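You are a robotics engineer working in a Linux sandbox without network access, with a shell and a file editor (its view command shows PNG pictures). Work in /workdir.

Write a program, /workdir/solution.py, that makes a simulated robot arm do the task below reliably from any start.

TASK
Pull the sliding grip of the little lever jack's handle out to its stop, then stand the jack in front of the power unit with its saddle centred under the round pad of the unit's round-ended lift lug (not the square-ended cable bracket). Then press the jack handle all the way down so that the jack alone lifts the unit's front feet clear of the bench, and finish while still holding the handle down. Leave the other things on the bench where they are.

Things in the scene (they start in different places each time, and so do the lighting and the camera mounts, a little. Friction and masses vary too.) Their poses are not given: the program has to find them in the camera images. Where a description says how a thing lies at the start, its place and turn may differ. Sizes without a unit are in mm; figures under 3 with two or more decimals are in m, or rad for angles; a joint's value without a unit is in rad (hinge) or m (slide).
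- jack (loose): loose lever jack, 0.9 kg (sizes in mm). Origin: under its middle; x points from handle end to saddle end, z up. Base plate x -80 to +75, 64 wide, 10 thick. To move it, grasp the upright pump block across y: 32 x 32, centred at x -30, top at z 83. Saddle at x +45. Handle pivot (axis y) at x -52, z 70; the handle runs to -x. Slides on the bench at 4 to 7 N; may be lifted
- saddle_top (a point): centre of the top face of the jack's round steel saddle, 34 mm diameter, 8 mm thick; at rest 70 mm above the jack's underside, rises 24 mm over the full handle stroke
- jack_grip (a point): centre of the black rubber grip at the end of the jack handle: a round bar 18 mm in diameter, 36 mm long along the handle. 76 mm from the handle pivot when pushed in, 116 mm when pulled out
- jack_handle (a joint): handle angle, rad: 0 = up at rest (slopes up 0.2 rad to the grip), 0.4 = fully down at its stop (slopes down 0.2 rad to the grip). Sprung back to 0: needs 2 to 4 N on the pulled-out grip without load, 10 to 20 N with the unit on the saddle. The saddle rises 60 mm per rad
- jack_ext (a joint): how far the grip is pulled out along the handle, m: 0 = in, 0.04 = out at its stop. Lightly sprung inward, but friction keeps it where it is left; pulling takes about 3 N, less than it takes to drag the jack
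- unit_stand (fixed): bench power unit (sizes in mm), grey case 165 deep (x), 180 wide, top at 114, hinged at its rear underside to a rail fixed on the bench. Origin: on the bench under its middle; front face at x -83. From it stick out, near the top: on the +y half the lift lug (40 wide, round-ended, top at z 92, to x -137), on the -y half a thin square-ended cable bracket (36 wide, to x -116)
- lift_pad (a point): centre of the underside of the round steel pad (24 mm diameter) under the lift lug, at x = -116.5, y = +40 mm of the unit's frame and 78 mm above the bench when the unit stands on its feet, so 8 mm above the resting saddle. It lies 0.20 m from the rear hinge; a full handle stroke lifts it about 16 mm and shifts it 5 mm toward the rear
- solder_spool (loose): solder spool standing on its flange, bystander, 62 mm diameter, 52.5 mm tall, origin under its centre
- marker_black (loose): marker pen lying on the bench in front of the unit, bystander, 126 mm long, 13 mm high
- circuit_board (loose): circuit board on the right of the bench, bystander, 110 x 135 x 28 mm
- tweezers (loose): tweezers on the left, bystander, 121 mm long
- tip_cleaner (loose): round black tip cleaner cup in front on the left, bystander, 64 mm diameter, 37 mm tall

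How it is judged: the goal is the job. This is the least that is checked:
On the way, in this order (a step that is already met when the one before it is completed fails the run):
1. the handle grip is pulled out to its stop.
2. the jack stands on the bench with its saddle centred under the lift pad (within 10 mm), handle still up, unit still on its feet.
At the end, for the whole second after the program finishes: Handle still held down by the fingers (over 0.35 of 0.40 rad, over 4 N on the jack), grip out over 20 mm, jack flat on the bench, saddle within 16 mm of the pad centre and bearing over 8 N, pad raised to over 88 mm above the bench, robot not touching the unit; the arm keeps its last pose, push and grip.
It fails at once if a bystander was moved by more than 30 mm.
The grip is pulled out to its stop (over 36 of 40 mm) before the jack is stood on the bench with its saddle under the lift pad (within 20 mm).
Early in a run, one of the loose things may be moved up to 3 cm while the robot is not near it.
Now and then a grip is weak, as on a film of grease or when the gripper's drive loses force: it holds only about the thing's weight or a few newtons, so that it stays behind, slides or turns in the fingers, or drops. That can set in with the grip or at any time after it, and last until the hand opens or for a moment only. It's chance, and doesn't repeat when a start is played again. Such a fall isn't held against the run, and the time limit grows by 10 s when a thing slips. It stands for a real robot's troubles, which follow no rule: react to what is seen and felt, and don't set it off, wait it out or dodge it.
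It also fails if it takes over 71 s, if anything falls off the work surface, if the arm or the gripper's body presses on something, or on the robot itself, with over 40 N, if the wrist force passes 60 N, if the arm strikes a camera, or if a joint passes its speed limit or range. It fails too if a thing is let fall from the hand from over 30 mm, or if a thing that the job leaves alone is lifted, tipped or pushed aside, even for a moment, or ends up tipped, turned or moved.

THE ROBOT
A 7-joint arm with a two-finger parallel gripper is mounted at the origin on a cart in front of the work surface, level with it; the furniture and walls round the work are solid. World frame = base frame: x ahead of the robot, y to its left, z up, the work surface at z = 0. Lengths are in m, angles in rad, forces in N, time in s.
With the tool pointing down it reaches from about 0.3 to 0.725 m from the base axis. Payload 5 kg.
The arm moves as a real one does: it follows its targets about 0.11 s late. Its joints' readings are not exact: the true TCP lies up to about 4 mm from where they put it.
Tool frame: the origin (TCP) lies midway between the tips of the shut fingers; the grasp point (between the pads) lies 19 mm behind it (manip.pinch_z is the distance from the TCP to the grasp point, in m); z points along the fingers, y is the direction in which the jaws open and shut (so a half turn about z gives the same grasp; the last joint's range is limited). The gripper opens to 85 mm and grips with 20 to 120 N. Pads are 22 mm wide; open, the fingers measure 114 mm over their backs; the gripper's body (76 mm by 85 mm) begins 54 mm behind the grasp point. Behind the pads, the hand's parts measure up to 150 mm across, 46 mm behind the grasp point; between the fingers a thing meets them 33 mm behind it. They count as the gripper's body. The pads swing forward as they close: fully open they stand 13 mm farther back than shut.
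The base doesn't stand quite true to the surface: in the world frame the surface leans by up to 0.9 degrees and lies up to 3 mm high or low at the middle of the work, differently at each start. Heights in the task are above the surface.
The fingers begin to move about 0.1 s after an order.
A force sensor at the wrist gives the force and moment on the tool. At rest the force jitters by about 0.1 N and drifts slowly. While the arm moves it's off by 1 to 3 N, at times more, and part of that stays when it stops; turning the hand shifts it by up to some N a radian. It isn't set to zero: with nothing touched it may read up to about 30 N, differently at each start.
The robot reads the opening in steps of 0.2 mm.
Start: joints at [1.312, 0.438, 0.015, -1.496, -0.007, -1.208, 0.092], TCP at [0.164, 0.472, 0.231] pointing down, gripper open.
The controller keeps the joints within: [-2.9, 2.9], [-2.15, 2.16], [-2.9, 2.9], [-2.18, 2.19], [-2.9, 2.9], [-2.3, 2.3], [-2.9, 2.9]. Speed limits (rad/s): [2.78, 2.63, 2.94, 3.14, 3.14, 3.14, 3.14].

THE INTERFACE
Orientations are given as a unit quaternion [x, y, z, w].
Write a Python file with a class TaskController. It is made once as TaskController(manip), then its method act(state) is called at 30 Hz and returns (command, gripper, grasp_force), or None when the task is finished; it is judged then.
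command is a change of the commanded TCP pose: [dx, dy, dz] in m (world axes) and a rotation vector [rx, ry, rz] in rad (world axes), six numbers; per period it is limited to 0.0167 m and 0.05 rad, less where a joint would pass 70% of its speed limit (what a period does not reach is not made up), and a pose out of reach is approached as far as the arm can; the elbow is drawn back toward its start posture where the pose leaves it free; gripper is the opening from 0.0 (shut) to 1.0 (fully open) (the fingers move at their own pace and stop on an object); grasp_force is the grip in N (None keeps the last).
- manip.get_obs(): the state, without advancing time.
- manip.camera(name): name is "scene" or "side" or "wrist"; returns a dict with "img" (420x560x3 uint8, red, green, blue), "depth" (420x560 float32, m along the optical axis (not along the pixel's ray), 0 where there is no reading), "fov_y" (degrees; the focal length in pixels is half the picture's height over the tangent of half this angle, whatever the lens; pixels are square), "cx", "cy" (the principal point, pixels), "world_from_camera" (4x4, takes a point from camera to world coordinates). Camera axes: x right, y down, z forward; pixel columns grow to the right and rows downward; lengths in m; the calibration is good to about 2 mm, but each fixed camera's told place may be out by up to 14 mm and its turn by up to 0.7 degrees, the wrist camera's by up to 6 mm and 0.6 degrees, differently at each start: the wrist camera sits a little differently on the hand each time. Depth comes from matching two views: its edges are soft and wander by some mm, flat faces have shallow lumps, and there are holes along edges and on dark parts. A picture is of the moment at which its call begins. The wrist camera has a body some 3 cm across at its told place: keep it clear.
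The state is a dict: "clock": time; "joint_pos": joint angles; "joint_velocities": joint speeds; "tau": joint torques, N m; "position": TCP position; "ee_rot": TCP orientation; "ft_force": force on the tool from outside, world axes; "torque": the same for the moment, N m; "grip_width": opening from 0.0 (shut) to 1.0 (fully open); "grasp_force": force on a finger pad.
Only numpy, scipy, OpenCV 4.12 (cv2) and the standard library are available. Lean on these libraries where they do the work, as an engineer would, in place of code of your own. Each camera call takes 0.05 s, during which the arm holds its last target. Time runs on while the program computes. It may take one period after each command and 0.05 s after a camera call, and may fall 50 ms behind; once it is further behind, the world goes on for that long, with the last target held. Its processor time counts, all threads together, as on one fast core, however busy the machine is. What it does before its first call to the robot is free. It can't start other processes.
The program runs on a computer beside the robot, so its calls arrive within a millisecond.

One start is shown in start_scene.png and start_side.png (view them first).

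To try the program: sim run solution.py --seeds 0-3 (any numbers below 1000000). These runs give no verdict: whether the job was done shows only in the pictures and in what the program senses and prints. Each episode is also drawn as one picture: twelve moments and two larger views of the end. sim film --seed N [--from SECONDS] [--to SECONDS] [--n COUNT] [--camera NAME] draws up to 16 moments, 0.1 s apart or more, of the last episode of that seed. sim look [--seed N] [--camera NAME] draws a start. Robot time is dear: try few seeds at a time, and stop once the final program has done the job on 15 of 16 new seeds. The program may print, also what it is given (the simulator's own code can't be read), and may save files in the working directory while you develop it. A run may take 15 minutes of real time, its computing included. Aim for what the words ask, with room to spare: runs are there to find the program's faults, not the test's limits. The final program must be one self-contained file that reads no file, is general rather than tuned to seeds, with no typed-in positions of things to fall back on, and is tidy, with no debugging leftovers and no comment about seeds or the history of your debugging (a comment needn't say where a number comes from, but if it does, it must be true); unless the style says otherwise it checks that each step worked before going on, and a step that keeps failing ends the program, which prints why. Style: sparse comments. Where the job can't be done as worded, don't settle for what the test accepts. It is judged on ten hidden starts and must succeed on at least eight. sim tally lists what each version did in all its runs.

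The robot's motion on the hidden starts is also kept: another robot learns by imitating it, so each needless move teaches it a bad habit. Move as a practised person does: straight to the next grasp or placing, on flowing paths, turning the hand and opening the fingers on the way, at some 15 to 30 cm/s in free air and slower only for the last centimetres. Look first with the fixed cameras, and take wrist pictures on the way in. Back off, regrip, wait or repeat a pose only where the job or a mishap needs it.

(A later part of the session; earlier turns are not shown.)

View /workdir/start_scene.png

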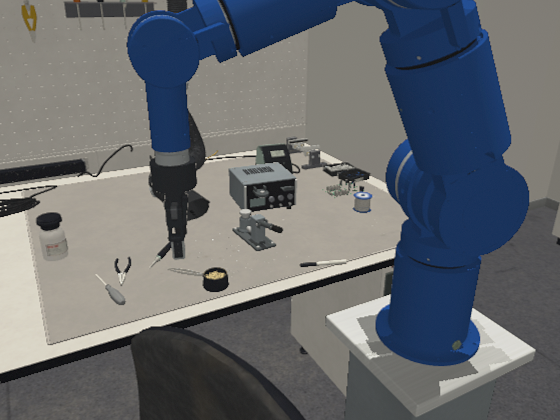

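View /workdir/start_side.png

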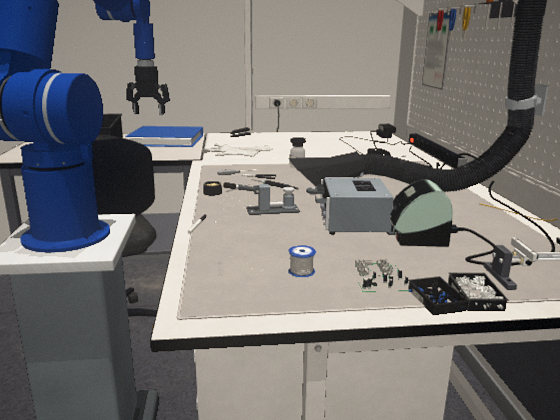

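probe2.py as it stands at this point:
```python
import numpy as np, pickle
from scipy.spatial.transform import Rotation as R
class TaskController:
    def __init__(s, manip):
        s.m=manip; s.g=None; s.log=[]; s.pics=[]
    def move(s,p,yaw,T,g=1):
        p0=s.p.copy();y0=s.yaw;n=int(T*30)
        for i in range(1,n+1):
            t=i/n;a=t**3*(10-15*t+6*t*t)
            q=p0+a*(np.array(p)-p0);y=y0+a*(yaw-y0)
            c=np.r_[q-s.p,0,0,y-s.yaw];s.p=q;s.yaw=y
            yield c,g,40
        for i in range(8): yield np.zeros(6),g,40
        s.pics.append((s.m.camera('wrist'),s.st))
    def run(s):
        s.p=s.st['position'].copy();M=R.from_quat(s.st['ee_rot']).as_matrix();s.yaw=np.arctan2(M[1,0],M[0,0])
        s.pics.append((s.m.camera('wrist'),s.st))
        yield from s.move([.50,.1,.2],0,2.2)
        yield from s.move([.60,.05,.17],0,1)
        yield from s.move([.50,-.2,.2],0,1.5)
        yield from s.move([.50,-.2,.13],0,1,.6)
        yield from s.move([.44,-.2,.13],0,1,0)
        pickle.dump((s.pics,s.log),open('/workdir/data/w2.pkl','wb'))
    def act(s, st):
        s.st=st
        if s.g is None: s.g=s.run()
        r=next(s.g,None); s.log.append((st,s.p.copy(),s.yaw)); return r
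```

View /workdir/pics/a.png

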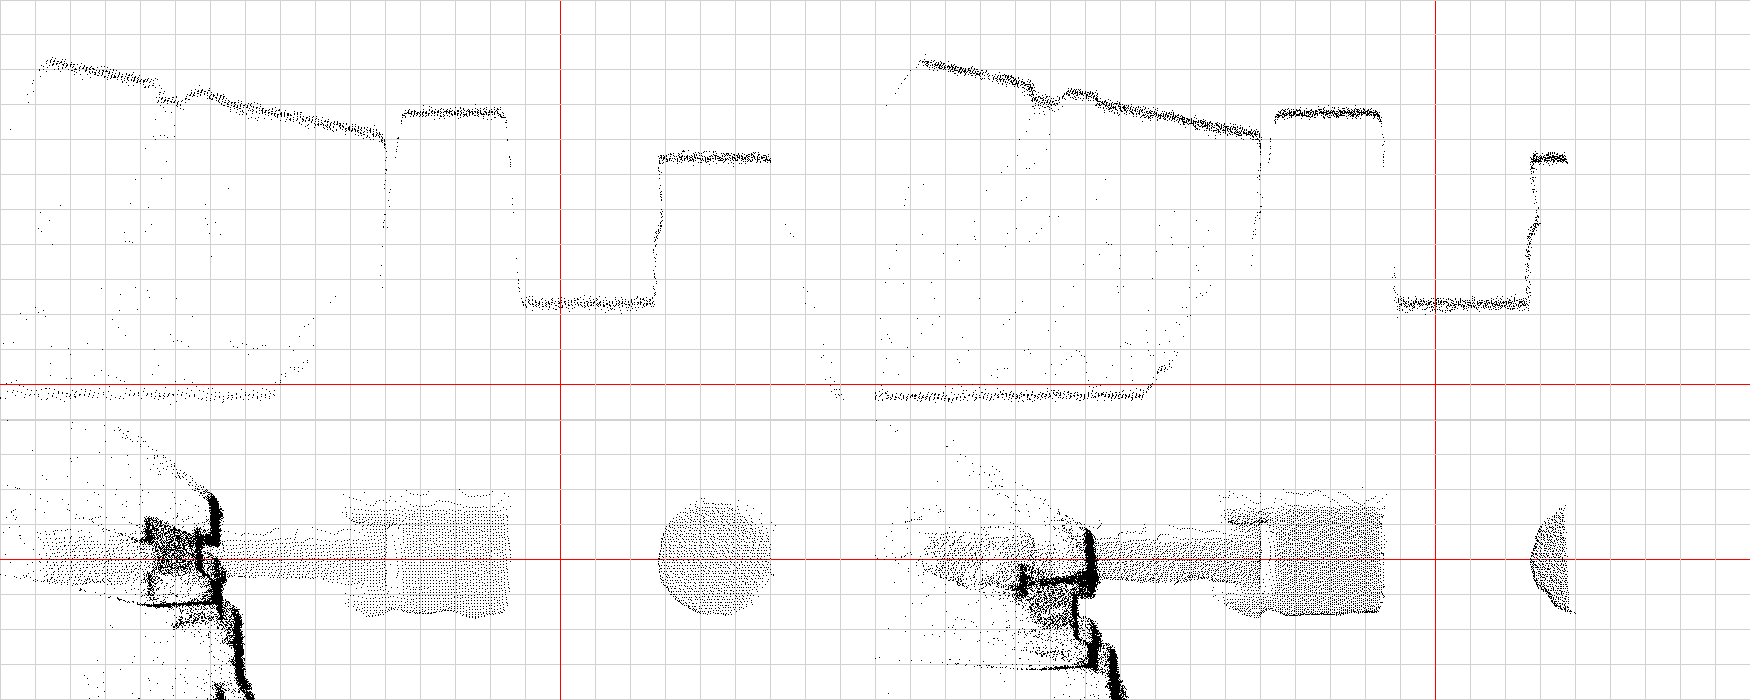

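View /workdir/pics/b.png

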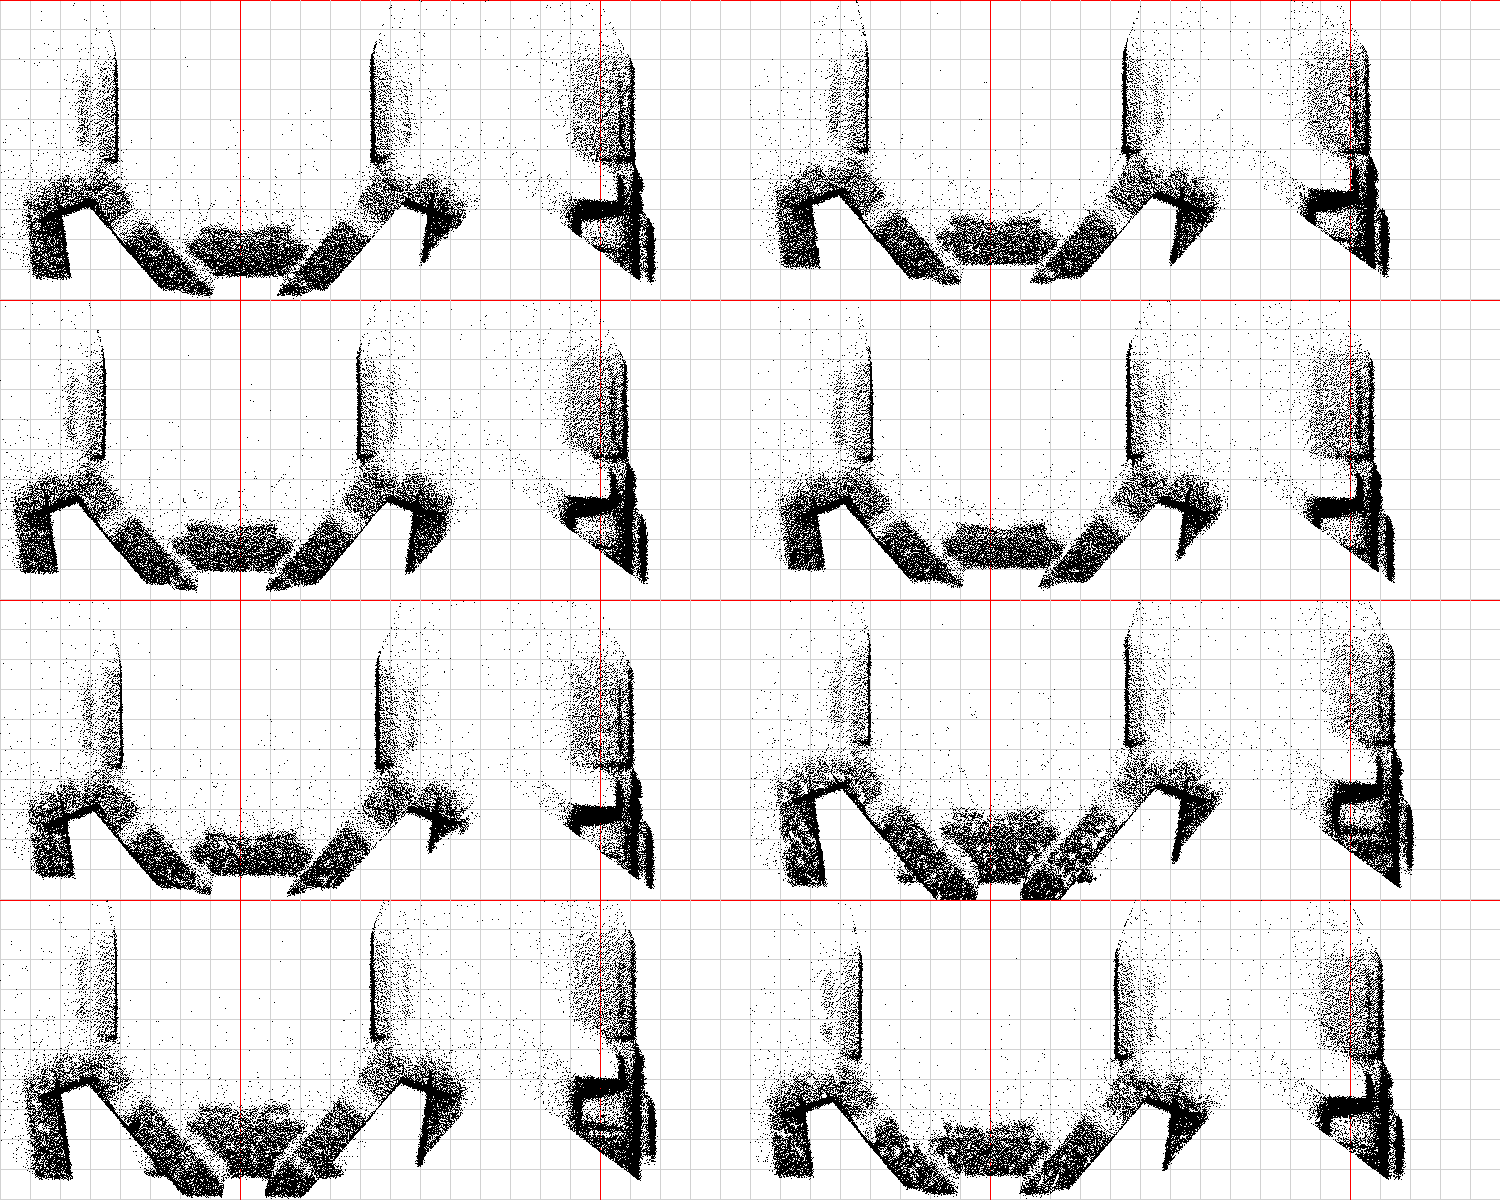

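```bash
cd /workdir; cat > solution.py <<'E'
"""Pull out the lever jack's grip, stand the jack under the lift pad and press its handle down."""
from dataclasses import dataclass, replace

import cv2
import numpy as np
from scipy.optimize import least_squares
from scipy.spatial.transform import Rotation

cv2.setNumThreads(1)

DT = 1 / 30
JAW = 0.085
TRIES = 4

# Jack frame
SADDLE = np.array([0.045, 0.0, 0.070])
PIVOT = np.array([-0.052, 0.0, 0.070])
BLOCK_TOP = np.array([-0.030, 0.0, 0.083])
BLOCK_GRASP = np.array([-0.028, 0.0, 0.050])
SLOPE = 0.2
ALONG = np.array([-np.cos(SLOPE), 0.0, np.sin(SLOPE)])
ABOVE = np.array([np.sin(SLOPE), 0.0, np.cos(SLOPE)])
SLEEVE_END, GRIP_AT, GRIP_HALF, GRIP_R, TRAVEL = 0.050, 0.076, 0.018, 0.009, 0.040

# Unit frame
PAD = np.array([-0.1165, 0.040, 0.078])
LUG_R, LUG_TOP = 0.020, 0.092

CARRY_HEIGHT, SLIDE_HEIGHT, STAND_OFF = 0.020, 0.0035, 0.052


class Failure(Exception):
    pass


def yaw_matrix(yaw):
    c, s = np.cos(yaw), np.sin(yaw)
    return np.array([[c, -s, 0], [s, c, 0], [0, 0, 1]])


@dataclass
class Pose:
    """Pose of a thing; z is its height over the bench."""
    x: float
    y: float
    yaw: float
    z: float = 0.0
    pitch: float = 0.0
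    ext: float = 0.0

    def frame(self):
        c, s = np.cos(self.pitch), np.sin(self.pitch)
        return yaw_matrix(self.yaw) @ [[c, 0, s], [0, 1, 0], [-s, 0, c]], np.array([self.x, self.y, self.z])

    def world(self, p):
        rot, origin = self.frame()
        return np.asarray(p) @ rot.T + origin

    def local(self, p):
        rot, origin = self.frame()
        return (p - origin) @ rot

    def shifted(self, d):
        return replace(self, x=self.x + d[0], y=self.y + d[1])


# ---- Shapes, as signed distances ----

def solid(*excess):
    return np.sqrt(sum(np.maximum(e, 0) ** 2 for e in excess)) + np.minimum(np.maximum.reduce(excess), 0)


def span(v, lo, hi):
    return np.maximum(lo - v, v - hi)


def jack_parts(p, ext):
    x, y, z = p.T
    side = np.abs(y)
    s = (p - PIVOT) @ ALONG
    r = np.hypot(y, (p - PIVOT) @ ABOVE)
    grip = GRIP_AT + ext
    return np.array([
        solid(span(x, -0.0455, -0.0145), side - 0.0155, span(z, 0, 0.083)),
        solid(np.hypot(x - SADDLE[0], y) - 0.0165, span(z, 0, SADDLE[2])),
        solid(r - 0.007, span(s, 0, SLEEVE_END)),
        solid(r - GRIP_R, span(s, grip - GRIP_HALF, grip + GRIP_HALF)),
        solid(r - 0.005, span(s, 0, grip)),
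        solid(span(x, -0.080, 0.075), side - 0.032, span(z, -0.01, 0.010)),
        solid(span(x, -0.060, -0.045), span(side, 0.009, 0.015), span(z, 0, 0.077)),
        solid(np.hypot(y, z - 0.021) - 0.007, span(x, -0.02, 0.04))])


def jack_distance(p, pose):
    return jack_parts(pose.local(p), pose.ext).min(0)


def lug_outline(x, y):
    return np.hypot(np.minimum(x - PAD[0], 0), y - PAD[1]) - LUG_R


def unit_distance(p, pose):
    x, y, z = pose.local(p).T
    return np.minimum.reduce([
        solid(np.abs(x) - 0.083, np.abs(y) - 0.090, span(z, 0.012, 0.114)),
        solid(lug_outline(x, y), x, span(z, PAD[2] + 0.004, LUG_TOP)),
        solid(span(x, -0.116, 0), np.abs(y + 0.045) - 0.018, span(z, 0.086, LUG_TOP))])


def fit(distance, points, pose, free, scale):
    """Robustly adjust the named fields of pose so that the points lie on the shape."""
    start = np.array([getattr(pose, name) for name in free])
    unit = np.array([0.01 if name in ("yaw", "pitch") else 0.001 for name in free])

    def at(v):
        return replace(pose, **dict(zip(free, start + (v - 10) * unit)))

    def residual(v):
        return np.r_[distance(points, at(v)) / scale, 0.02 * (v - 10)]

    return at(least_squares(residual, np.full(len(free), 10.0), loss="cauchy", max_nfev=12, ftol=1e-4).x)


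def thin(points, count):
    return points[::len(points) // count + 1]


# ---- Pictures ----

def back_project(cam, stride):
    depth = cam["depth"][::stride, ::stride]
    rows, cols = cam["depth"].shape
    focal = rows / 2 / np.tan(np.radians(cam["fov_y"]) / 2)
    u = ((np.arange(0, cols, stride) - cam["cx"]) / focal).astype(np.float32)
    v = ((np.arange(0, rows, stride) - cam["cy"]) / focal).astype(np.float32)
    return np.dstack([u * depth, v[:, None] * depth, depth]), focal


def transform(matrix, points):
    return cv2.transform(points, matrix[:3].astype(np.float32))


def tool_matrix(state):
    matrix = np.eye(4)
    matrix[:3, :3] = Rotation.from_quat(state["ee_rot"]).as_matrix()
    matrix[:3, 3] = state["position"]
    return matrix


class WristMount:
    """Where the wrist camera really sits, found from its view of the fully open finger pads."""

    def __init__(self, cam, state):
        self.told = np.linalg.inv(tool_matrix(state)) @ cam["world_from_camera"]
        x, y, z = transform(self.told, back_project(cam, 1)[0])[cam["depth"] > 0].T
        pads = (np.abs(x) < 0.025) & (span(np.abs(y), 0.030, 0.060) < 0)
        middle = pads & (span(z, -0.042, -0.026) < 0)
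        dx = np.percentile(x[middle], 90) - 0.0112
        inner = middle & (span(x - dx, -0.006, 0.006) < 0)
        dy = (np.percentile(y[inner & (y > 0)], 30) + np.percentile(y[inner & (y < 0)], 70)) / 2
        heel = (span(x - dx, 0, 0.008) < 0) & (span(np.abs(y - dy), 0.0445, 0.048) < 0) & (span(z, -0.058, -0.043) < 0)
        dz = np.median(z[heel]) + 0.051 if heel.sum() > 10 else 0.0
        self.true = self.told.copy()
        self.true[:3, 3] -= np.clip([dx, dy, dz], -0.008, 0.008)
        self.focal = back_project(cam, 8)[1]

    def sees(self, state, point, margin):
        p = np.linalg.solve(tool_matrix(state) @ self.true, np.r_[point, 1])
        u, v = self.focal * p[:2] / p[2]
        return abs(u) < 200 and -205 + margin * self.focal / p[2] < v < 50


class View:
    """A picture as points (x, y, height over the bench)."""

    def __init__(self, cam, mount=None, opening=0.0):
        self.cam = cam
        self.stride = 2 if mount else 1
        self.pose = cam["world_from_camera"]
        seen, self.focal = back_project(cam, self.stride)
        self.valid = seen[..., 2] > 0
        if mount:
            tool = self.pose @ np.linalg.inv(mount.told)
            self.tcp = np.r_[tool[:3, 3], np.arctan2(tool[1, 0], tool[0, 0])]
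            self.pose = tool @ mount.true
            x, y, z = np.moveaxis(transform(mount.true, seen), -1, 0)
            self.valid &= (z > -0.045) & ~((z < 0.004) & (np.abs(x) < 0.016) & (np.abs(y) > opening / 2 - 0.002))
        self.grid = transform(self.pose, seen)
        x, y, z = np.moveaxis(self.grid, -1, 0)
        self.valid &= (x > 0.28) & (x < 0.95) & (np.abs(y) < 0.55) & (z > -0.05) & (z < 0.2)
        self.plane = self.fit_bench(thin(self.grid[self.valid & (z < 0.03)], 3000))
        z -= self.bench(x, y)
        self.points = self.grid[self.valid]

    @staticmethod
    def fit_bench(p):
        if len(p) < 100:
            raise Failure("the bench is not in view")
        rows = np.c_[p[:, :2], np.ones(len(p))]
        plane = np.array([0, 0, np.median(p[:, 2])])
        for band in (0.012, 0.006, 0.004, 0.003, 0.002):
            near = np.abs(p[:, 2] - rows @ plane) < band
            plane = np.linalg.lstsq(rows[near], p[near, 2], rcond=None)[0]
        return plane

    def bench(self, x, y):
        return self.plane[0] * x + self.plane[1] * y + self.plane[2]

    def near(self, centre, radius, lowest):
        p = self.points
        return p[(p[:, 2] > lowest) & (np.abs(p[:, 0] - centre[0]) < radius) & (np.abs(p[:, 1] - centre[1]) < radius)]

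    def brightness(self, points):
        p = points.copy()
        p[..., 2] += self.bench(p[..., 0], p[..., 1])
        p = (p - self.pose[:3, 3]) @ self.pose[:3, :3]
        pixels = (self.focal * p[..., :2] / p[..., 2:] + [self.cam["cx"], self.cam["cy"]]).astype(np.float32)
        grey = cv2.cvtColor(self.cam["img"], cv2.COLOR_RGB2GRAY).astype(np.float32)
        return cv2.remap(grey, pixels, None, cv2.INTER_LINEAR, borderMode=cv2.BORDER_REPLICATE)


class Plan:
    """Top-down grid for template search."""
    CELL = 0.005

    def __init__(self, centre, half):
        self.corner = np.asarray(centre[:2]) - half
        self.size = int(2 * half / self.CELL)

    def occupancy(self, points, lo, hi, full):
        p = points[(points[:, 2] > lo) & (points[:, 2] < hi)]
        cells = np.floor((p[:, :2] - self.corner) / self.CELL).astype(int)
        cells = cells[((cells >= 0) & (cells < self.size)).all(1)]
        count = np.bincount(cells @ [self.size, 1], minlength=self.size ** 2).reshape(self.size, -1)
        return np.minimum(cv2.GaussianBlur(count.astype(np.float32), (3, 3), 0) / full, 1)

    def search(self, layers, template, yaws):
        """Best pose of template(x, y), which gives one weight map for each layer."""
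        gx, gy = np.mgrid[-36:37, -36:37] * self.CELL
        best = (-np.inf, None)
        for yaw in yaws:
            c, s = np.cos(yaw), np.sin(yaw)
            kernels = template(c * gx + s * gy, c * gy - s * gx)
            score = sum(cv2.filter2D(layer, -1, kernel.astype(np.float32), borderType=cv2.BORDER_CONSTANT)
                        for layer, kernel in zip(layers, kernels))
            cell = np.unravel_index(score.argmax(), score.shape)
            if score[cell] > best[0]:
                best = (score[cell], Pose(*(self.corner + (np.array(cell) + 0.5) * self.CELL), yaw))
        return best


def jack_template(x, y):
    side = np.abs(y)
    body = (np.hypot(x - SADDLE[0], y) < 0.019) | ((span(x, -0.060, -0.012) < 0) & (side < 0.018))
    handle = (span(x, -0.150, -0.060) < 0) & (side < 0.011)
    around = (span(x, -0.175, 0.085) < 0) & (side < 0.045)
    gap = (span(x, -0.005, 0.020) < 0) & (side < 0.02)
    return np.where(body | handle, 1.0, -0.35 * around - 0.6 * gap), -1.0 * (around & (side < 0.03))


def unit_template(x, y):
    edge = np.maximum(np.abs(x) - 0.083, np.abs(y) - 0.090)
    front = (x < 0.03) * 0.7 + 0.3
    top = front * np.where(edge < 0, 1.0, -1.5 * (edge < 0.035))
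    return top, -1.0 * (edge < -0.01)


def search_jack(view, plan, yaws, full):
    layers = [plan.occupancy(view.points, 0.060, 0.100, full), plan.occupancy(view.points, 0.108, 0.2, full)]
    return plan.search(layers, jack_template, yaws)


def fit_jack(view, pose, free, reach, scale):
    """Refine a jack pose; also counts the points found on its block, saddle, sleeve and grip."""
    points = view.near(pose.world([-0.04, 0, 0]), 0.15, pose.z + 0.005)
    for band, spread in ((reach, 2 * scale), (4 * scale, scale)):
        points = thin(points, 5000)
        close = points[np.abs(jack_distance(points, pose)) < band]
        upper = close[:, 2] > pose.z + 0.02
        if upper.sum() < 20:
            return pose, np.zeros(4, int)
        pose = fit(jack_distance, np.r_[thin(close[upper], 600), thin(close[~upper], 200)], pose, free, spread)
    parts = jack_parts(pose.local(close[close[:, 2] > pose.z + 0.045]), pose.ext)[:4]
    return pose, (np.abs(parts) < 2 * scale).sum(1)


def read_handle(view, pose):
    """Correct the grip's extension, and the jack's place along its axis, from the ends of the bare bright rod."""
    step = 0.0005
    s = np.arange(0.030, 0.120, step)
    line = PIVOT + s[:, None, None] * ALONG + 0.0045 * ABOVE + np.linspace(-1, 1, 5)[:, None] * [0, 0.002, 0]
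    profile = np.log(view.brightness(pose.world(line)).mean(1) + 8)
    rise = np.convolve(profile, np.r_[np.ones(4), 0, -np.ones(4)] / 4, "same")
    rise[:4] = rise[-4:] = 0
    bare = GRIP_AT - GRIP_HALF - SLEEVE_END
    ext = s[None, :] - s[:, None] - bare
    allowed = (span(ext, -0.003, TRAVEL + 0.004) < 0) & (np.abs(s - SLEEVE_END) < 0.010)[:, None]
    score = np.where(allowed, rise[:, None] - rise[None, :], -np.inf)
    i, j = np.unravel_index(score.argmax(), score.shape)
    if min(rise[i], -rise[j]) < 0.15:
        return None
    return replace(pose.shifted(yaw_matrix(pose.yaw) @ ALONG * (s[i] - SLEEVE_END)), ext=ext[i, j])


def fit_unit(view, pose):
    points = view.near(pose.world([0, 0, 0]), 0.2, 0.02)
    points = points[pose.local(points)[:, 0] < 0.03]
    for band, scale in ((0.035, 0.006), (0.010, 0.002)):
        close = points[np.abs(unit_distance(points, pose)) < band]
        if len(close) < 100:
            return None
        pose = fit(unit_distance, thin(close, 1200), pose, ("x", "y", "yaw"), scale)
    return pose


def fit_lug(view, unit, jack):
    """Shift the unit's pose so that the lug's round end matches its outline in a wrist picture."""
    local = unit.local(view.grid)
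    mask = view.valid & (span(local[..., 2], LUG_TOP - 0.007, LUG_TOP + 0.012) < 0)
    mask &= np.hypot(local[..., 0] - PAD[0] + 0.005, local[..., 1] - PAD[1]) < 0.045
    if jack.z > 0.008:
        mask &= np.linalg.norm(view.grid[..., :2] - jack.world(SADDLE)[:2], axis=-1) > 0.021
    mask = cv2.morphologyEx(mask.astype(np.uint8), cv2.MORPH_CLOSE, np.ones((3, 3)))
    mask = cv2.morphologyEx(mask, cv2.MORPH_OPEN, np.ones((3, 3)))
    contours = cv2.findContours(mask, cv2.RETR_EXTERNAL, cv2.CHAIN_APPROX_NONE)[0]
    if not contours:
        return None
    pixels = max(contours, key=cv2.contourArea)[:, 0] * view.stride
    pixels = pixels[pixels[:, 1] > 2 * view.stride]
    rays = np.c_[(pixels - [view.cam["cx"], view.cam["cy"]]) / view.focal, np.ones(len(pixels))] @ view.pose[:3, :3].T
    eye = view.pose[:3, 3]
    level = view.bench(*unit.world(PAD)[:2]) + LUG_TOP
    edge = eye + rays * ((level - eye[2]) / rays[:, 2:])
    edge = edge[unit.local(edge)[:, 0] < PAD[0] + 0.014]
    if len(edge) < 35:
        return None

    def distance(points, pose):
        return lug_outline(*pose.local(points).T[:2]) + 0.0005

    unit = fit(distance, edge, fit(distance, edge, unit, ("x", "y"), 0.005), ("x", "y"), 0.001)
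    return unit if np.mean(np.abs(distance(edge, unit)) < 0.002) > 0.7 else None
E
cat > t1.py <<'E'
from solution import *
import pickle,time,glob,viz
np.set_printoptions(precision=4,suppress=True,linewidth=200)
f=lambda p:'None' if p is None else f'({p.x*1e3:.1f} {p.y*1e3:.1f} {np.degrees(p.yaw):.1f} z{p.z*1e3:.1f} p{np.degrees(p.pitch):.1f} e{p.ext*1e3:.1f})'
if __name__=='__main__':
  for i in range(8):
    d=pickle.load(open(f'data/p{i}.pkl','rb'));t=time.process_time()
    m=WristMount(d['wrist'],d['st']);print(i,'mount',(m.told-m.true)[:3,3]*1e3)
    V=[View(d[n]) for n in('scene','side')]
    plan=Plan((.6,0),.5)
    pts=np.concatenate([v.points for v in V])
    sc,u=plan.search([plan.occupancy(pts,.107,.121,.5),plan.occupancy(pts,-.01,.05,1)],unit_template,np.radians(np.arange(-40,41,8)))
    print(' unit',round(sc),f(u),*[f(fit_unit(v,u)) for v in V])
    for v in V:
        sc,j=search_jack(v,plan,np.radians(np.arange(-72,73,6)),1.)
        j2,n=fit_jack(v,replace(j,ext=.005),('x','y','yaw'),.02,.002)
        print('  jack',round(sc),f(j),f(j2),n)
    print('  t',time.process_time()-t)
  pics,log=pickle.load(open('data/w2.pkl','rb'))
  m=WristMount(*pics[0]);print((m.told-m.true)[:3,3]*1e3)
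  for c,st in pics[1:]:
    t=time.process_time();v=View(c,m,st['grip_width']*JAW);t1=time.process_time()
    sc,j=search_jack(v,Plan((.58,-.13),.2),np.radians(np.arange(-18,19,6)),2.);t2=time.process_time()
    j2,n=fit_jack(v,replace(j,ext=.005),('x','y','yaw'),.015,.001);t3=time.process_time()
    print(round(sc),f(j),f(j2),n,f(read_handle(v,j2)),v.plane,np.array([t1-t,t2-t1,t3-t2]))
    print('   lug',f(fit_lug(v,Pose(.725,-.02,-.14),j2)),f(fit_unit(v,Pose(.725,-.02,-.14))))
E
OMP_NUM_THREADS=1 OPENBLAS_NUM_THREADS=1 python3 t1.py
```

```text
0 mount [-0.2893  1.5439 -2.7906]
 unit 637 (732.5 62.5 -8.0 z0.0 p0.0 e0.0) (726.5 61.7 -3.9 z0.0 p0.0 e0.0) (733.1 58.3 -6.4 z0.0 p0.0 e0.0)
  jack 95 (532.5 -167.5 24.0 z0.0 p0.0 e0.0) (533.0 -176.5 18.6 z0.0 p0.0 e5.0) [89 30 38 19]
  jack 134 (532.5 -187.5 12.0 z0.0 p0.0 e0.0) (537.0 -180.2 15.3 z0.0 p0.0 e5.0) [174  62  76  69]
  t 0.256197808
1 mount [-5.2485  1.9206  0.3182]
 unit 656 (727.5 -12.5 -8.0 z0.0 p0.0 e0.0) (724.2 -11.2 -7.6 z0.0 p0.0 e0.0) (728.0 -11.0 -7.2 z0.0 p0.0 e0.0)
  jack 92 (592.5 -147.5 -6.0 z0.0 p0.0 e0.0) (591.7 -148.5 -1.4 z0.0 p0.0 e5.0) [63 23 34 14]
  jack 130 (597.5 -152.5 -6.0 z0.0 p0.0 e0.0) (597.7 -148.5 -3.6 z0.0 p0.0 e5.0) [201  98  59  38]
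  t 0.245762205
2 mount [-2.6762 -2.7629 -1.5921]
 unit 668 (722.5 12.5 8.0 z0.0 p0.0 e0.0) (724.8 15.7 10.3 z0.0 p0.0 e0.0) (722.6 8.3 10.1 z0.0 p0.0 e0.0)
  jack 83 (617.5 -212.5 6.0 z0.0 p0.0 e0.0) (619.5 -221.6 1.5 z0.0 p0.0 e5.0) [53 22 28 20]
  jack 151 (612.5 -227.5 0.0 z0.0 p0.0 e0.0) (615.9 -226.5 -0.1 z0.0 p0.0 e5.0) [182  83  80  51]
  t 0.24918577600000003
3 mount [-3.9761  3.3146 -1.8623]
 unit 601 (762.5 -32.5 -8.0 z0.0 p0.0 e0.0) (760.7 -36.6 -12.2 z0.0 p0.0 e0.0) (762.2 -29.4 -12.3 z0.0 p0.0 e0.0)
  jack 42 (797.5 232.5 0.0 z0.0 p0.0 e0.0) (786.7 241.3 -1.0 z0.0 p0.0 e5.0) [14  0 20 12]
  jack 133 (532.5 -327.5 6.0 z0.0 p0.0 e0.0) (532.0 -322.4 7.4 z0.0 p0.0 e5.0) [308  96 112  72]
  t 0.24732357500000002
4 mount [-0.7394  3.0078 -4.4836]
 unit 594 (742.5 122.5 8.0 z0.0 p0.0 e0.0) (747.4 120.1 13.1 z0.0 p0.0 e0.0) (738.7 118.3 12.1 z0.0 p0.0 e0.0)
  jack 120 (507.5 282.5 0.0 z0.0 p0.0 e0.0) (511.9 283.0 2.4 z0.0 p0.0 e5.0) [103  58  59  37]
  jack 55 (502.5 262.5 -24.0 z0.0 p0.0 e0.0) (502.2 271.9 -21.6 z0.0 p0.0 e5.0) [77 11  5  0]
  t 0.23877327199999998
5 mount [3.0431 2.5969 3.0867]
 unit 534 (772.5 37.5 -8.0 z0.0 p0.0 e0.0) (784.4 37.4 -3.7 z0.0 p0.0 e0.0) (767.9 27.6 -5.5 z0.0 p0.0 e0.0)
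  jack 113 (582.5 132.5 -30.0 z0.0 p0.0 e0.0) (586.8 132.5 -31.9 z0.0 p0.0 e5.0) [43 17 41 24]
  jack 93 (572.5 117.5 -36.0 z0.0 p0.0 e0.0) (569.7 127.1 -32.2 z0.0 p0.0 e5.0) [103  38  25  16]
  t 0.24293974400000007
6 mount [0.1228 1.428  4.9993]
 unit 555 (782.5 2.5 -8.0 z0.0 p0.0 e0.0) (783.5 8.3 -9.8 z0.0 p0.0 e0.0) (777.8 -8.2 -10.8 z0.0 p0.0 e0.0)
  jack 101 (607.5 -132.5 6.0 z0.0 p0.0 e0.0) (609.6 -135.7 3.3 z0.0 p0.0 e5.0) [68 29 39 18]
  jack 123 (602.5 -147.5 0.0 z0.0 p0.0 e0.0) (600.8 -149.2 0.4 z0.0 p0.0 e5.0) [196  75  49  49]
  t 0.25019698599999995
7 mount [-0.7697 -0.4816 -1.4135]
 unit 585 (657.5 52.5 -8.0 z0.0 p0.0 e0.0) (660.3 47.9 -6.0 z0.0 p0.0 e0.0) (659.0 57.9 -4.9 z0.0 p0.0 e0.0)
  jack 44 (752.5 272.5 24.0 z0.0 p0.0 e0.0) (752.0 281.1 36.2 z0.0 p0.0 e5.0) [51  0 24  0]
  jack 142 (497.5 -387.5 -12.0 z0.0 p0.0 e0.0) (501.7 -384.5 -10.5 z0.0 p0.0 e5.0) [268 177 109  66]
  t 0.25287057699999993
[-5.322   1.9089  0.079 ]
96 (607.5 -137.5 0.0 z0.0 p0.0 e0.0) (610.9 -147.2 -2.6 z0.0 p0.0 e5.0) [230   0 117 149] (606.5 -147.0 -2.6 z0.0 p0.0 e0.0) [ 0.0054  0.0027 -0.003 ] [0.0024 0.0114 0.0118]
   lug (734.3 -20.2 -8.0 z0.0 p0.0 e0.0) (730.8 -22.6 -7.9 z0.0 p0.0 e0.0)
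146 (612.5 -147.5 -6.0 z0.0 p0.0 e0.0) (611.3 -147.5 -2.3 z0.0 p0.0 e5.0) [227  60  95  36] (605.4 -147.3 -2.3 z0.0 p0.0 e-2.0) [ 0.0033  0.0035 -0.0029] [0.0023 0.0119 0.0125]
   lug (736.1 -21.6 -8.0 z0.0 p0.0 e0.0) (731.9 -24.4 -8.2 z0.0 p0.0 e0.0)
157 (607.5 -152.5 -6.0 z0.0 p0.0 e0.0) (609.6 -148.5 -3.7 z0.0 p0.0 e5.0) [109 109  83  51] (604.7 -148.2 -3.7 z0.0 p0.0 e0.0) [ 0.0044  0.0045 -0.0048] [0.0023 0.0113 0.0106]
   lug None (729.6 -22.6 -8.4 z0.0 p0.0 e0.0)
137 (607.5 -152.5 -6.0 z0.0 p0.0 e0.0) (608.8 -148.5 -3.5 z0.0 p0.0 e5.0) [190  86 186  81] (604.4 -148.3 -3.5 z0.0 p0.0 e-0.5) [ 0.0048  0.0045 -0.005 ] [0.0024 0.0113 0.0142]
   lug None (726.9 -21.5 -8.4 z0.0 p0.0 e0.0)
134 (602.5 -142.5 0.0 z0.0 p0.0 e0.0) (606.0 -148.5 -3.8 z0.0 p0.0 e5.0) [377   0 471 250] (604.5 -148.4 -3.8 z0.0 p0.0 e0.0) [ 0.0051  0.004  -0.0049] [0.0024 0.0113 0.0113]
   lug None None
```

```bash
cd /workdir; sed -i 's/GRIP_R, TRAVEL = 0.050,/GRIP_R, TRAVEL = 0.0545,/' solution.py; cat >> solution.py <<'E'


# ---- Motion ----

def progress(t, duration):
    """Share of a move done at time t: smooth ramps of at most 0.6 s with a steady speed between them."""
    t = np.clip(t, 0, duration)
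    ramp = min(duration / 2, 0.6)

    def covered(u):
        inside = np.minimum(u, ramp)
        return (inside - ramp / np.pi * np.sin(np.pi * inside / ramp)) / 2 + u - inside

    early = covered(np.minimum(t, duration - t)) / (duration - ramp)
    return np.where(t < duration / 2, early, 1 - early)


def travel_time(distance, turn=0.0):
    return max(0.45 + 1.2 * np.sqrt(distance), 0.6 + distance / 0.3 if distance > 0.2 else 0, 0.4 + abs(turn))


class Motion:
    """The commanded (x, y, z, yaw), as a sum of smooth moves that may overlap."""

    def __init__(self, start):
        self.now = np.array(start)
        self.time = 0.0
        self.halt()

    def halt(self):
        self.base, self.goal, self.moves, self.end = self.now.copy(), self.now.copy(), [], self.time

    def by(self, delta, duration, delay=0.0, bow=0.0):
        delta = np.pad(np.asarray(delta, float), (0, 4 - len(delta)))
        self.moves.append((self.time + delay, duration, delta, bow))
        self.goal = self.goal + delta
        self.end = max(self.end, self.time + delay + duration)

    def to(self, target, duration, delay=0.0, bow=0.0):
        self.by(target - self.goal[:len(target)], duration, delay, bow)

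    @property
    def left(self):
        return self.end - self.time

    def step(self):
        self.time += DT
        wanted = self.base.copy()
        for start, duration, delta, bow in self.moves:
            s = progress(self.time - start, duration)
            wanted += s * delta + 4 * s * (1 - s) * bow
        change = wanted - self.now
        change /= max(1, np.linalg.norm(change[:3]) / 0.016, abs(change[3]) / 0.048)
        self.now = self.now + change
        return np.r_[change[:3], 0, 0, change[3]]


class TaskController:
    def __init__(self, manip):
        self.manip = manip
        self.steps = self.job()
        self.opening, self.squeeze = JAW, 40.0
        self.motion = None
        self.forces = []

    def act(self, state):
        self.state = state
        self.forces = self.forces[-5:] + [np.array(state["ft_force"])]
        tool = tool_matrix(state)
        self.tcp = np.r_[tool[:3, 3], np.arctan2(tool[1, 0], tool[0, 0])]
        if self.motion is None:
            self.motion = Motion(self.tcp)
        try:
            next(self.steps)
        except StopIteration:
            return None
        except Failure as why:
            print(f"Giving up: {why}.")
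            return None
        return self.motion.step(), self.opening / JAW, self.squeeze

    def job(self):
        self.survey()
        yield from self.approach()
        yield from self.pull_grip()
        for _ in range(TRIES):
            yield from self.place_jack()
            if (yield from self.press_handle()):
                return
        raise Failure("pressing the handle does not lift the unit")

    # -- Sensing and small actions --

    @property
    def width(self):
        return self.state["grip_width"] * JAW

    def force(self, samples=2):
        return np.mean(self.forces[-samples:], axis=0)

    def look(self):
        self.view = View(self.manip.camera("wrist"), self.mount, self.width)
        return self.view

    def hand_at(self, point, jack=None):
        """The hand's pose with its TCP at a point of the jack."""
        jack = jack or self.jack
        p = jack.world(point)
        return np.r_[p[:2], p[2] + self.view.bench(*p[:2]), jack.yaw]

    def grip_centre(self):
        return PIVOT + (GRIP_AT + self.jack.ext) * ALONG

    def wait(self, seconds):
        for _ in range(round(seconds / DT)):
            yield

    def finish(self, early=0.0):
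        while self.motion.left > early:
            yield

    def close_on(self, size, squeeze):
        self.opening, self.squeeze = 0.0, squeeze
        for _ in range(36):
            before = self.width
            yield
            if before < size + 0.004 and before - self.width < 0.0003 and self.state["grasp_force"] > 0.4 * squeeze:
                break
        return abs(self.width - size) < 0.005

    def open_to(self, opening, enough):
        self.opening = opening
        for _ in range(45):
            if self.width > enough:
                return
            yield
        raise Failure("the fingers do not open")

    # -- Finding things --

    def survey(self):
        views = [View(self.manip.camera(name)) for name in ("scene", "side")]
        plan = Plan((0.6, 0.0), 0.55)
        score, jack, view = max(((*search_jack(v, plan, np.radians(np.arange(-72, 73, 6)), 1.0), v) for v in views),
                                key=lambda found: found[0])
        if score < 50:
            raise Failure("the fixed cameras do not show the jack")
        self.jack = fit_jack(view, jack, ("x", "y", "yaw"), 0.02, 0.002)[0]
        points = np.concatenate([v.points for v in views])
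        layers = [plan.occupancy(points, 0.107, 0.121, 0.5), plan.occupancy(points, -0.01, 0.05, 1.0)]
        score, unit = plan.search(layers, unit_template, np.radians(np.arange(-48, 49, 8)))
        self.unit_sightings = {name: fit_unit(v, unit) for name, v in zip(("scene", "side"), views)}
        if score < 250 or not any(self.unit_sightings.values()):
            raise Failure("the fixed cameras do not show the power unit")
        self.view = view
        self.mount = WristMount(self.manip.camera("wrist"), self.state)

    def locate_unit(self):
        """Each fixed camera's offset is taken out by comparing its view of the jack with the wrist camera's."""
        poses, weights = [], []
        for name, unit in self.unit_sightings.items():
            if unit:
                seen, counts = fit_jack(View(self.manip.camera(name)), self.jack, ("x", "y"), 0.025, 0.002)
                offset = np.array([self.jack.x - seen.x, self.jack.y - seen.y])
                matched = counts[0] > 25 and counts[1] > 12 and np.linalg.norm(offset) < 0.035
                poses.append([*(unit.world(PAD)[:2] + matched * offset), unit.yaw])
                weights.append(1.0 if matched else 0.2)
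                yield
        x, y, yaw = np.average(poses, axis=0, weights=weights)
        self.unit = Pose(x, y, yaw).shifted(-yaw_matrix(yaw) @ PAD)

    def spot_jack(self, search):
        """Update the standing jack's pose from a wrist picture that shows its block and handle."""
        view, jack = self.look(), replace(self.jack, z=0.0, pitch=0.0)
        if search:
            found = search_jack(view, Plan(jack.world([-0.03, 0, 0]), 0.2), jack.yaw + np.radians(np.arange(-24, 25, 6)), 2.0)
            jack = replace(found[1], ext=jack.ext)
        jack, counts = fit_jack(view, jack, ("x", "y", "yaw"), 0.015, 0.001)
        if counts[0] < 40 or counts[2] < 20:
            return False
        handle = read_handle(view, jack)
        self.jack = replace(jack, ext=handle.ext) if handle else jack
        return True

    def spot_handle(self):
        """Update the jack's pose and extension from a wrist picture taken over the grip."""
        view = self.look()
        jack, counts = fit_jack(view, self.jack, ("y", "x", "yaw"), 0.012, 0.001)
        handle = read_handle(view, jack) if counts[2] > 20 else None
        if handle:
            self.jack = handle
        return handle is not None

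    def rise_and_find_jack(self):
        self.opening = 0.056
        for height in (0.16, 0.24):
            self.motion.by([0, 0, height - self.motion.goal[2]], 0.9)
            self.motion.to(self.hand_at([-0.09, 0, 0])[:2], 0.7, delay=0.4)
            yield from self.finish()
            if self.spot_jack(search=True):
                return
        raise Failure("the wrist camera does not show the jack")

    # -- Pulling the grip out --

    def grip_grasp(self):
        return self.hand_at(self.grip_centre() + [-0.001, 0, -0.014])

    def approach(self):
        motion = self.motion
        over = self.grip_grasp()
        over[2] = 0.21
        chord = over[:2] - motion.now[:2]
        middle = motion.now[:2] + chord / 2
        # The path bows outward where a straight one would pass too near the arm's base.
        bow = middle * max(0.0, 0.40 / np.linalg.norm(middle) - 1)
        motion.to(over, travel_time(np.linalg.norm(chord), over[3] - motion.now[3]), bow=np.r_[bow, 0, 0])
        self.opening = 0.056
        yield from self.finish(0.75)
        while motion.left > 0.2 and not self.mount.sees(self.state, self.jack.world(BLOCK_TOP), 0.035):
            yield
        if not self.spot_jack(search=True):
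            yield from self.finish()
            yield from self.rise_and_find_jack()
        yield from self.descend_on_grip()

    def descend_on_grip(self):
        motion, target = self.motion, self.grip_grasp()
        sideways = (target - motion.goal) * [1, 1, 0, 1]
        duration = 0.45 + 6 * np.linalg.norm(sideways[:2])
        motion.by(sideways, duration)
        motion.to(target, 1.1, delay=max(0.0, motion.left - 0.5))
        while motion.left > 0 and self.tcp[2] > target[2] + 0.095:
            yield
        if self.spot_jack(search=False):
            motion.to(self.grip_grasp(), 0.4)
        yield from self.finish(0.08)

    def pull_grip(self):
        motion = self.motion
        for attempt in range(TRIES):
            self.opening = 0.0
            if attempt == 0:
                yield
                yield from self.locate_unit()
            if (yield from self.close_on(2 * GRIP_R, 40.0)):
                stroke = TRAVEL - self.jack.ext + 0.003
                motion.by(yaw_matrix(self.jack.yaw) @ (stroke * ALONG - [0, 0, 0.001]), 0.4 + 10 * stroke)
                yield from self.finish(-0.13)
                seen = self.spot_handle()
            else:
                seen = False
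            yield from self.open_to(0.056, 0.028)
            if not seen:
                yield from self.rise_and_find_jack()
            if self.jack.ext > TRAVEL - 0.002:
                return
            print(f"The grip is out only {self.jack.ext * 1000:.0f} mm; taking it again.")
            if seen:
                motion.to(self.grip_grasp(), 0.6)
                yield from self.finish(0.05)
            else:
                yield from self.descend_on_grip()
        raise Failure("the grip does not come out to its stop")

    # -- Moving the jack --

    def place_jack(self):
        for _ in range(TRIES):
            target = self.hand_at(BLOCK_GRASP)
            self.motion.to(target, travel_time(np.linalg.norm((target - self.motion.goal)[:3])))
            yield from self.finish(0.05)
            self.empty_force = self.force(4)
            if (yield from self.close_on(0.032, 100.0)):
                self.hold = replace(self.in_hand_frame(self.jack, self.tcp), z=self.view.bench(*self.tcp[:2]) - self.tcp[2])
                carried = yield from self.carry()
                yield from self.set_down()
                if not carried:
                    print("The jack slipped in the fingers; taking it again.")
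            yield from self.open_to(0.056, 0.038)
            if not self.spot_standing_jack():
                yield from self.rise_and_find_jack()
            elif np.linalg.norm(self.saddle_offset(self.jack)) < 0.005:
                return
        raise Failure("the jack could not be stood under the lift pad")

    @staticmethod
    def in_hand_frame(jack, hand):
        x, y, _ = Pose(hand[0], hand[1], hand[3]).local(jack.world([0, 0, 0]))
        return replace(jack, x=x, y=y, yaw=jack.yaw - hand[3])

    def held_jack(self, hand):
        """Where the jack is, if it is still held as it was, with the hand at this pose."""
        x, y, _ = Pose(hand[0], hand[1], hand[3]).world([self.hold.x, self.hold.y, 0])
        return replace(self.hold, x=x, y=y, yaw=hand[3] + self.hold.yaw, z=hand[2] + self.hold.z - self.view.bench(x, y))

    def saddle_offset(self, jack):
        return (self.unit.local(jack.world(SADDLE)) - PAD)[:2]

    def hand_for(self, stand_off, height):
        """The hand's pose that holds the jack square to the unit, its saddle this far short of the pad."""
        yaw = self.unit.yaw - self.hold.yaw
        saddle = self.unit.world(PAD - [stand_off, 0, 0])[:2]
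        xy = saddle - (yaw_matrix(yaw) @ self.hold.world(SADDLE))[:2]
        return np.r_[xy, self.view.bench(*xy) + height - self.hold.z, yaw]

    def watch_jack(self, update=True):
        """Look at the held jack and the lug; False if the jack has moved in the fingers."""
        view = self.look()
        expected = self.held_jack(view.tcp)
        jack, counts = fit_jack(view, expected, ("x", "y", "z", "pitch"), 0.015, 0.001)
        if counts[0] < 40:
            return False
        self.jack = jack
        self.spot_lug()
        moved = jack.world([SADDLE, BLOCK_TOP]) - expected.world([SADDLE, BLOCK_TOP])
        if np.abs(moved[:, 2]).max() > 0.004 or np.abs(moved[1, :2]).max() > 0.007:
            return False
        self.hold = replace(self.in_hand_frame(jack, view.tcp), z=self.hold.z + jack.z - expected.z)
        return True

    def spot_lug(self):
        if np.linalg.norm(self.saddle_offset(self.jack)) < 0.12:
            unit = fit_lug(self.view, self.unit, self.jack)
            if unit:
                self.unit, self.lug_seen = unit, True

    def spot_standing_jack(self):
        view = self.look()
        jack, counts = fit_jack(view, replace(self.jack, z=0.0, pitch=0.0), ("x", "y", "yaw"), 0.02, 0.001)
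        if counts[0] < 40:
            return False
        self.jack = jack
        self.spot_lug()
        return True

    def clearance(self, hand):
        jack = self.held_jack(hand)
        outline = [[x, y, 0.01] for x in (-0.08, -0.04, 0, 0.04, 0.075) for y in (-0.032, 0.032)]
        rim = [SADDLE + 0.017 * np.array([np.cos(a), np.sin(a), 0]) for a in np.linspace(-1.6, 1.6, 7)]
        points = replace(jack, z=CARRY_HEIGHT).world(outline + rim)
        return unit_distance(points, self.unit).min()

    def plan_carry(self):
        """Lift, back away from the unit as far as is needed, and cross to the stand-off in front of the lug."""
        motion = self.motion
        start = motion.goal + [0, 0, CARRY_HEIGHT, 0]
        whole = self.hand_for(STAND_OFF, CARRY_HEIGHT) - start
        axis = np.r_[yaw_matrix(self.unit.yaw)[:, 0], 0]
        back = min(0.0, whole @ axis) * axis
        across = whole - back
        across_time = travel_time(np.linalg.norm(across[:3]), across[3])
        back_time = travel_time(np.linalg.norm(back))
        wanted = min(0.02, self.clearance(start) - 0.002, self.clearance(start + whole) - 0.002)
        options = [(across_time, 0.0)] + [(back_time, delay) for delay in np.linspace(0, back_time, 5)]
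        for duration, delay in options:
            times = np.linspace(0, max(duration, delay + across_time), 16)
            if min(self.clearance(start + progress(t, duration) * back + progress(t - delay, across_time) * across)
                   for t in times) > wanted:
                break
        motion.by([0, 0, CARRY_HEIGHT], 0.5)
        motion.by(back, duration, delay=0.25)
        motion.by(across, across_time, delay=0.25 + delay)

    def carry(self):
        """Bring the held jack's saddle under the pad, just clear of the bench; False if the grip fails."""
        motion = self.motion
        self.lug_seen = False
        if np.linalg.norm(self.saddle_offset(self.jack)) > STAND_OFF + 0.01:
            self.plan_carry()
            yield from self.wait(0.45)
            while True:
                if not self.watch_jack():
                    return False
                if motion.left < 0.4:
                    break
                yield from self.finish(max(0.3, motion.left - 0.6))
            motion.to(self.hand_for(STAND_OFF, SLIDE_HEIGHT), 0.55)
            yield from self.finish(0.2)
        else:
            motion.by([0, 0, SLIDE_HEIGHT], 0.3)
            yield from self.finish(0.1)
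        motion.to(self.hand_for(0.0, SLIDE_HEIGHT), 1.2)
        for left in (0.9, 0.5):
            yield from self.finish(left)
            if not self.watch_jack():
                return False
            motion.to(self.hand_for(0.0, SLIDE_HEIGHT), 0.45)
        yield from self.finish(0.1)
        return True

    def set_down(self):
        motion = self.motion
        if motion.left > 0.15:
            motion.halt()
            yield from self.wait(0.2)
        drop = self.held_jack(motion.goal).z + 0.002
        motion.by([0, 0, -drop], 0.3 + 30 * max(drop, 0))
        while motion.left > -0.1 and self.force()[2] - self.empty_force[2] < -1.0:
            yield
        motion.halt()
        self.jack = self.held_jack(self.tcp)

    # -- Pressing --

    def press_handle(self):
        """Press the grip down with the shut fingertips; True once it is held at its stop under the unit's load."""
        motion = self.motion
        top = self.grip_centre() + GRIP_R * ABOVE + 0.003 * ALONG + [0, 0, 0.002]
        over = self.hand_at(top + [0, 0, 0.016])
        motion.by([0, 0, over[2] - motion.goal[2]], 0.7)
        motion.to(over, 0.95, delay=0.05)
        while motion.left > 0 and self.tcp[2] < over[2] - 0.015:
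            yield
        self.opening, self.squeeze = 0.0, 60.0
        yield from self.finish(0.2)
        self.spot_handle()
        top = self.grip_centre() + GRIP_R * ABOVE + 0.003 * ALONG + [0, 0, 0.002]
        motion.to(self.hand_at(top + [0, 0, 0.016]), 0.3)
        yield from self.finish(0.1)
        while self.width > 0.003:
            yield
        free = self.force(4)[2]
        stroke = 0.046
        motion.by([0, 0, -0.016 - stroke + 0.007], 1.4)
        motion.by(yaw_matrix(self.jack.yaw) @ [-0.003, 0, 0], 0.6, delay=0.3)
        yield from self.finish(0.2)
        motion.by([0, 0, -0.014], 1.8)
        yield from self.wait(0.3)
        load = self.force(3)[2] - free
        while motion.left > 0 and self.force(1)[2] - free < load + 5:
            yield
        motion.halt()
        yield from self.wait(0.5)
        return True
E
cat > dev.py <<'E'
import sys, pickle, os, time, numpy as np
sys.path.insert(0,'/workdir')
import solution as S
f=lambda p:'None' if p is None else f'({p.x*1e3:.1f} {p.y*1e3:.1f} {np.degrees(p.yaw):.1f} z{p.z*1e3:.1f} p{np.degrees(p.pitch):.1f} e{p.ext*1e3:.1f})'
class M:
    def __init__(s,m,o): s.m=m;s.o=o
    def camera(s,n):
        c=s.m.camera(n);s.o.pics.append((n,c,s.o.state));return c
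class TaskController(S.TaskController):
    def __init__(s,m):
        s.pics=[];s.log=[];s.ev=[];s.raw=m;super().__init__(M(m,s))
    def act(s,st):
        r=super().act(st)
        s.log.append((st,s.motion.now.copy(),s.opening))
        if r is None:
            for n in('side','scene'): s.manip.camera(n)
            key=f"{s.log[0][0]['ft_force'][2]:.2f}"
            print('log',key,'end',round(st['clock'],2))
            pickle.dump((s.pics,s.log,s.ev),open(f'/workdir/data/r_{key}.pkl','wb'))
        return r
def wrap(name):
    o=getattr(S.TaskController,name)
    def w(s,*a,**k):
        r=o(s,*a,**k)
        u=getattr(s,'unit',None)
        s.ev.append((name,len(s.pics)-1,s.jack,u))
        print(f"{s.state['clock']:.2f} #{len(s.pics)-1} {name[:12]} {r} J{f(s.jack)}",*( [f'pad{(u.world(S.PAD)[:2]*1e3).round(1)} off{(s.saddle_offset(s.jack)*1e3).round(1)}',getattr(s,'lug_seen','')] if u else []))
        return r
    setattr(TaskController,name,w)
for n in('survey','spot_jack','spot_handle','watch_jack','spot_standing_jack'): wrap(n)
E
sim run dev.py --seeds 2
```

```text
seed 2: ran (13.07 s, 0.26 s of it while the program computed)
  peaks (forces smoothed over 0.04 s; joint_speed as a share of its limit): {'wrist_N': 7.67, 'joint_speed': 0.27}
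  printed:
    0.00 #2 survey None J(597.4 -148.9 -3.9 z0.0 p0.0 e0.0)
    2.64 #3 spot_jack True J(611.0 -148.1 -2.9 z0.0 p0.0 e4.5)
    3.42 #4 spot_jack True J(609.4 -149.0 -2.9 z0.0 p0.0 e4.5)
    5.31 #7 spot_handle True J(604.2 -143.6 1.8 z0.0 p0.0 e36.5) pad[615.5  31.7] off[  55.8 -168.1] 
    The grip is out only 37 mm; taking it again.
    7.16 #8 spot_handle True J(598.1 -149.2 -1.1 z0.0 p0.0 e37.5) pad[615.5  31.7] off[  50.8 -176.7] 
    The grip is out only 38 mm; taking it again.
    9.01 #9 spot_handle True J(592.1 -147.3 0.4 z0.0 p0.0 e37.5) pad[615.5  31.7] off[  44.5 -174.5] 
    The grip is out only 38 mm; taking it again.
    10.86 #10 spot_handle True J(587.6 -147.7 0.7 z0.0 p0.0 e37.5) pad[615.5  31.7] off[  40.  -175.2] 
    The grip is out only 38 mm; taking it again.
    Giving up: the grip does not come out to its stop.
    log -15.20 end 11.68
seed 2 drawn, picture: /workdir/pics/film_10_2.png
1 run
```

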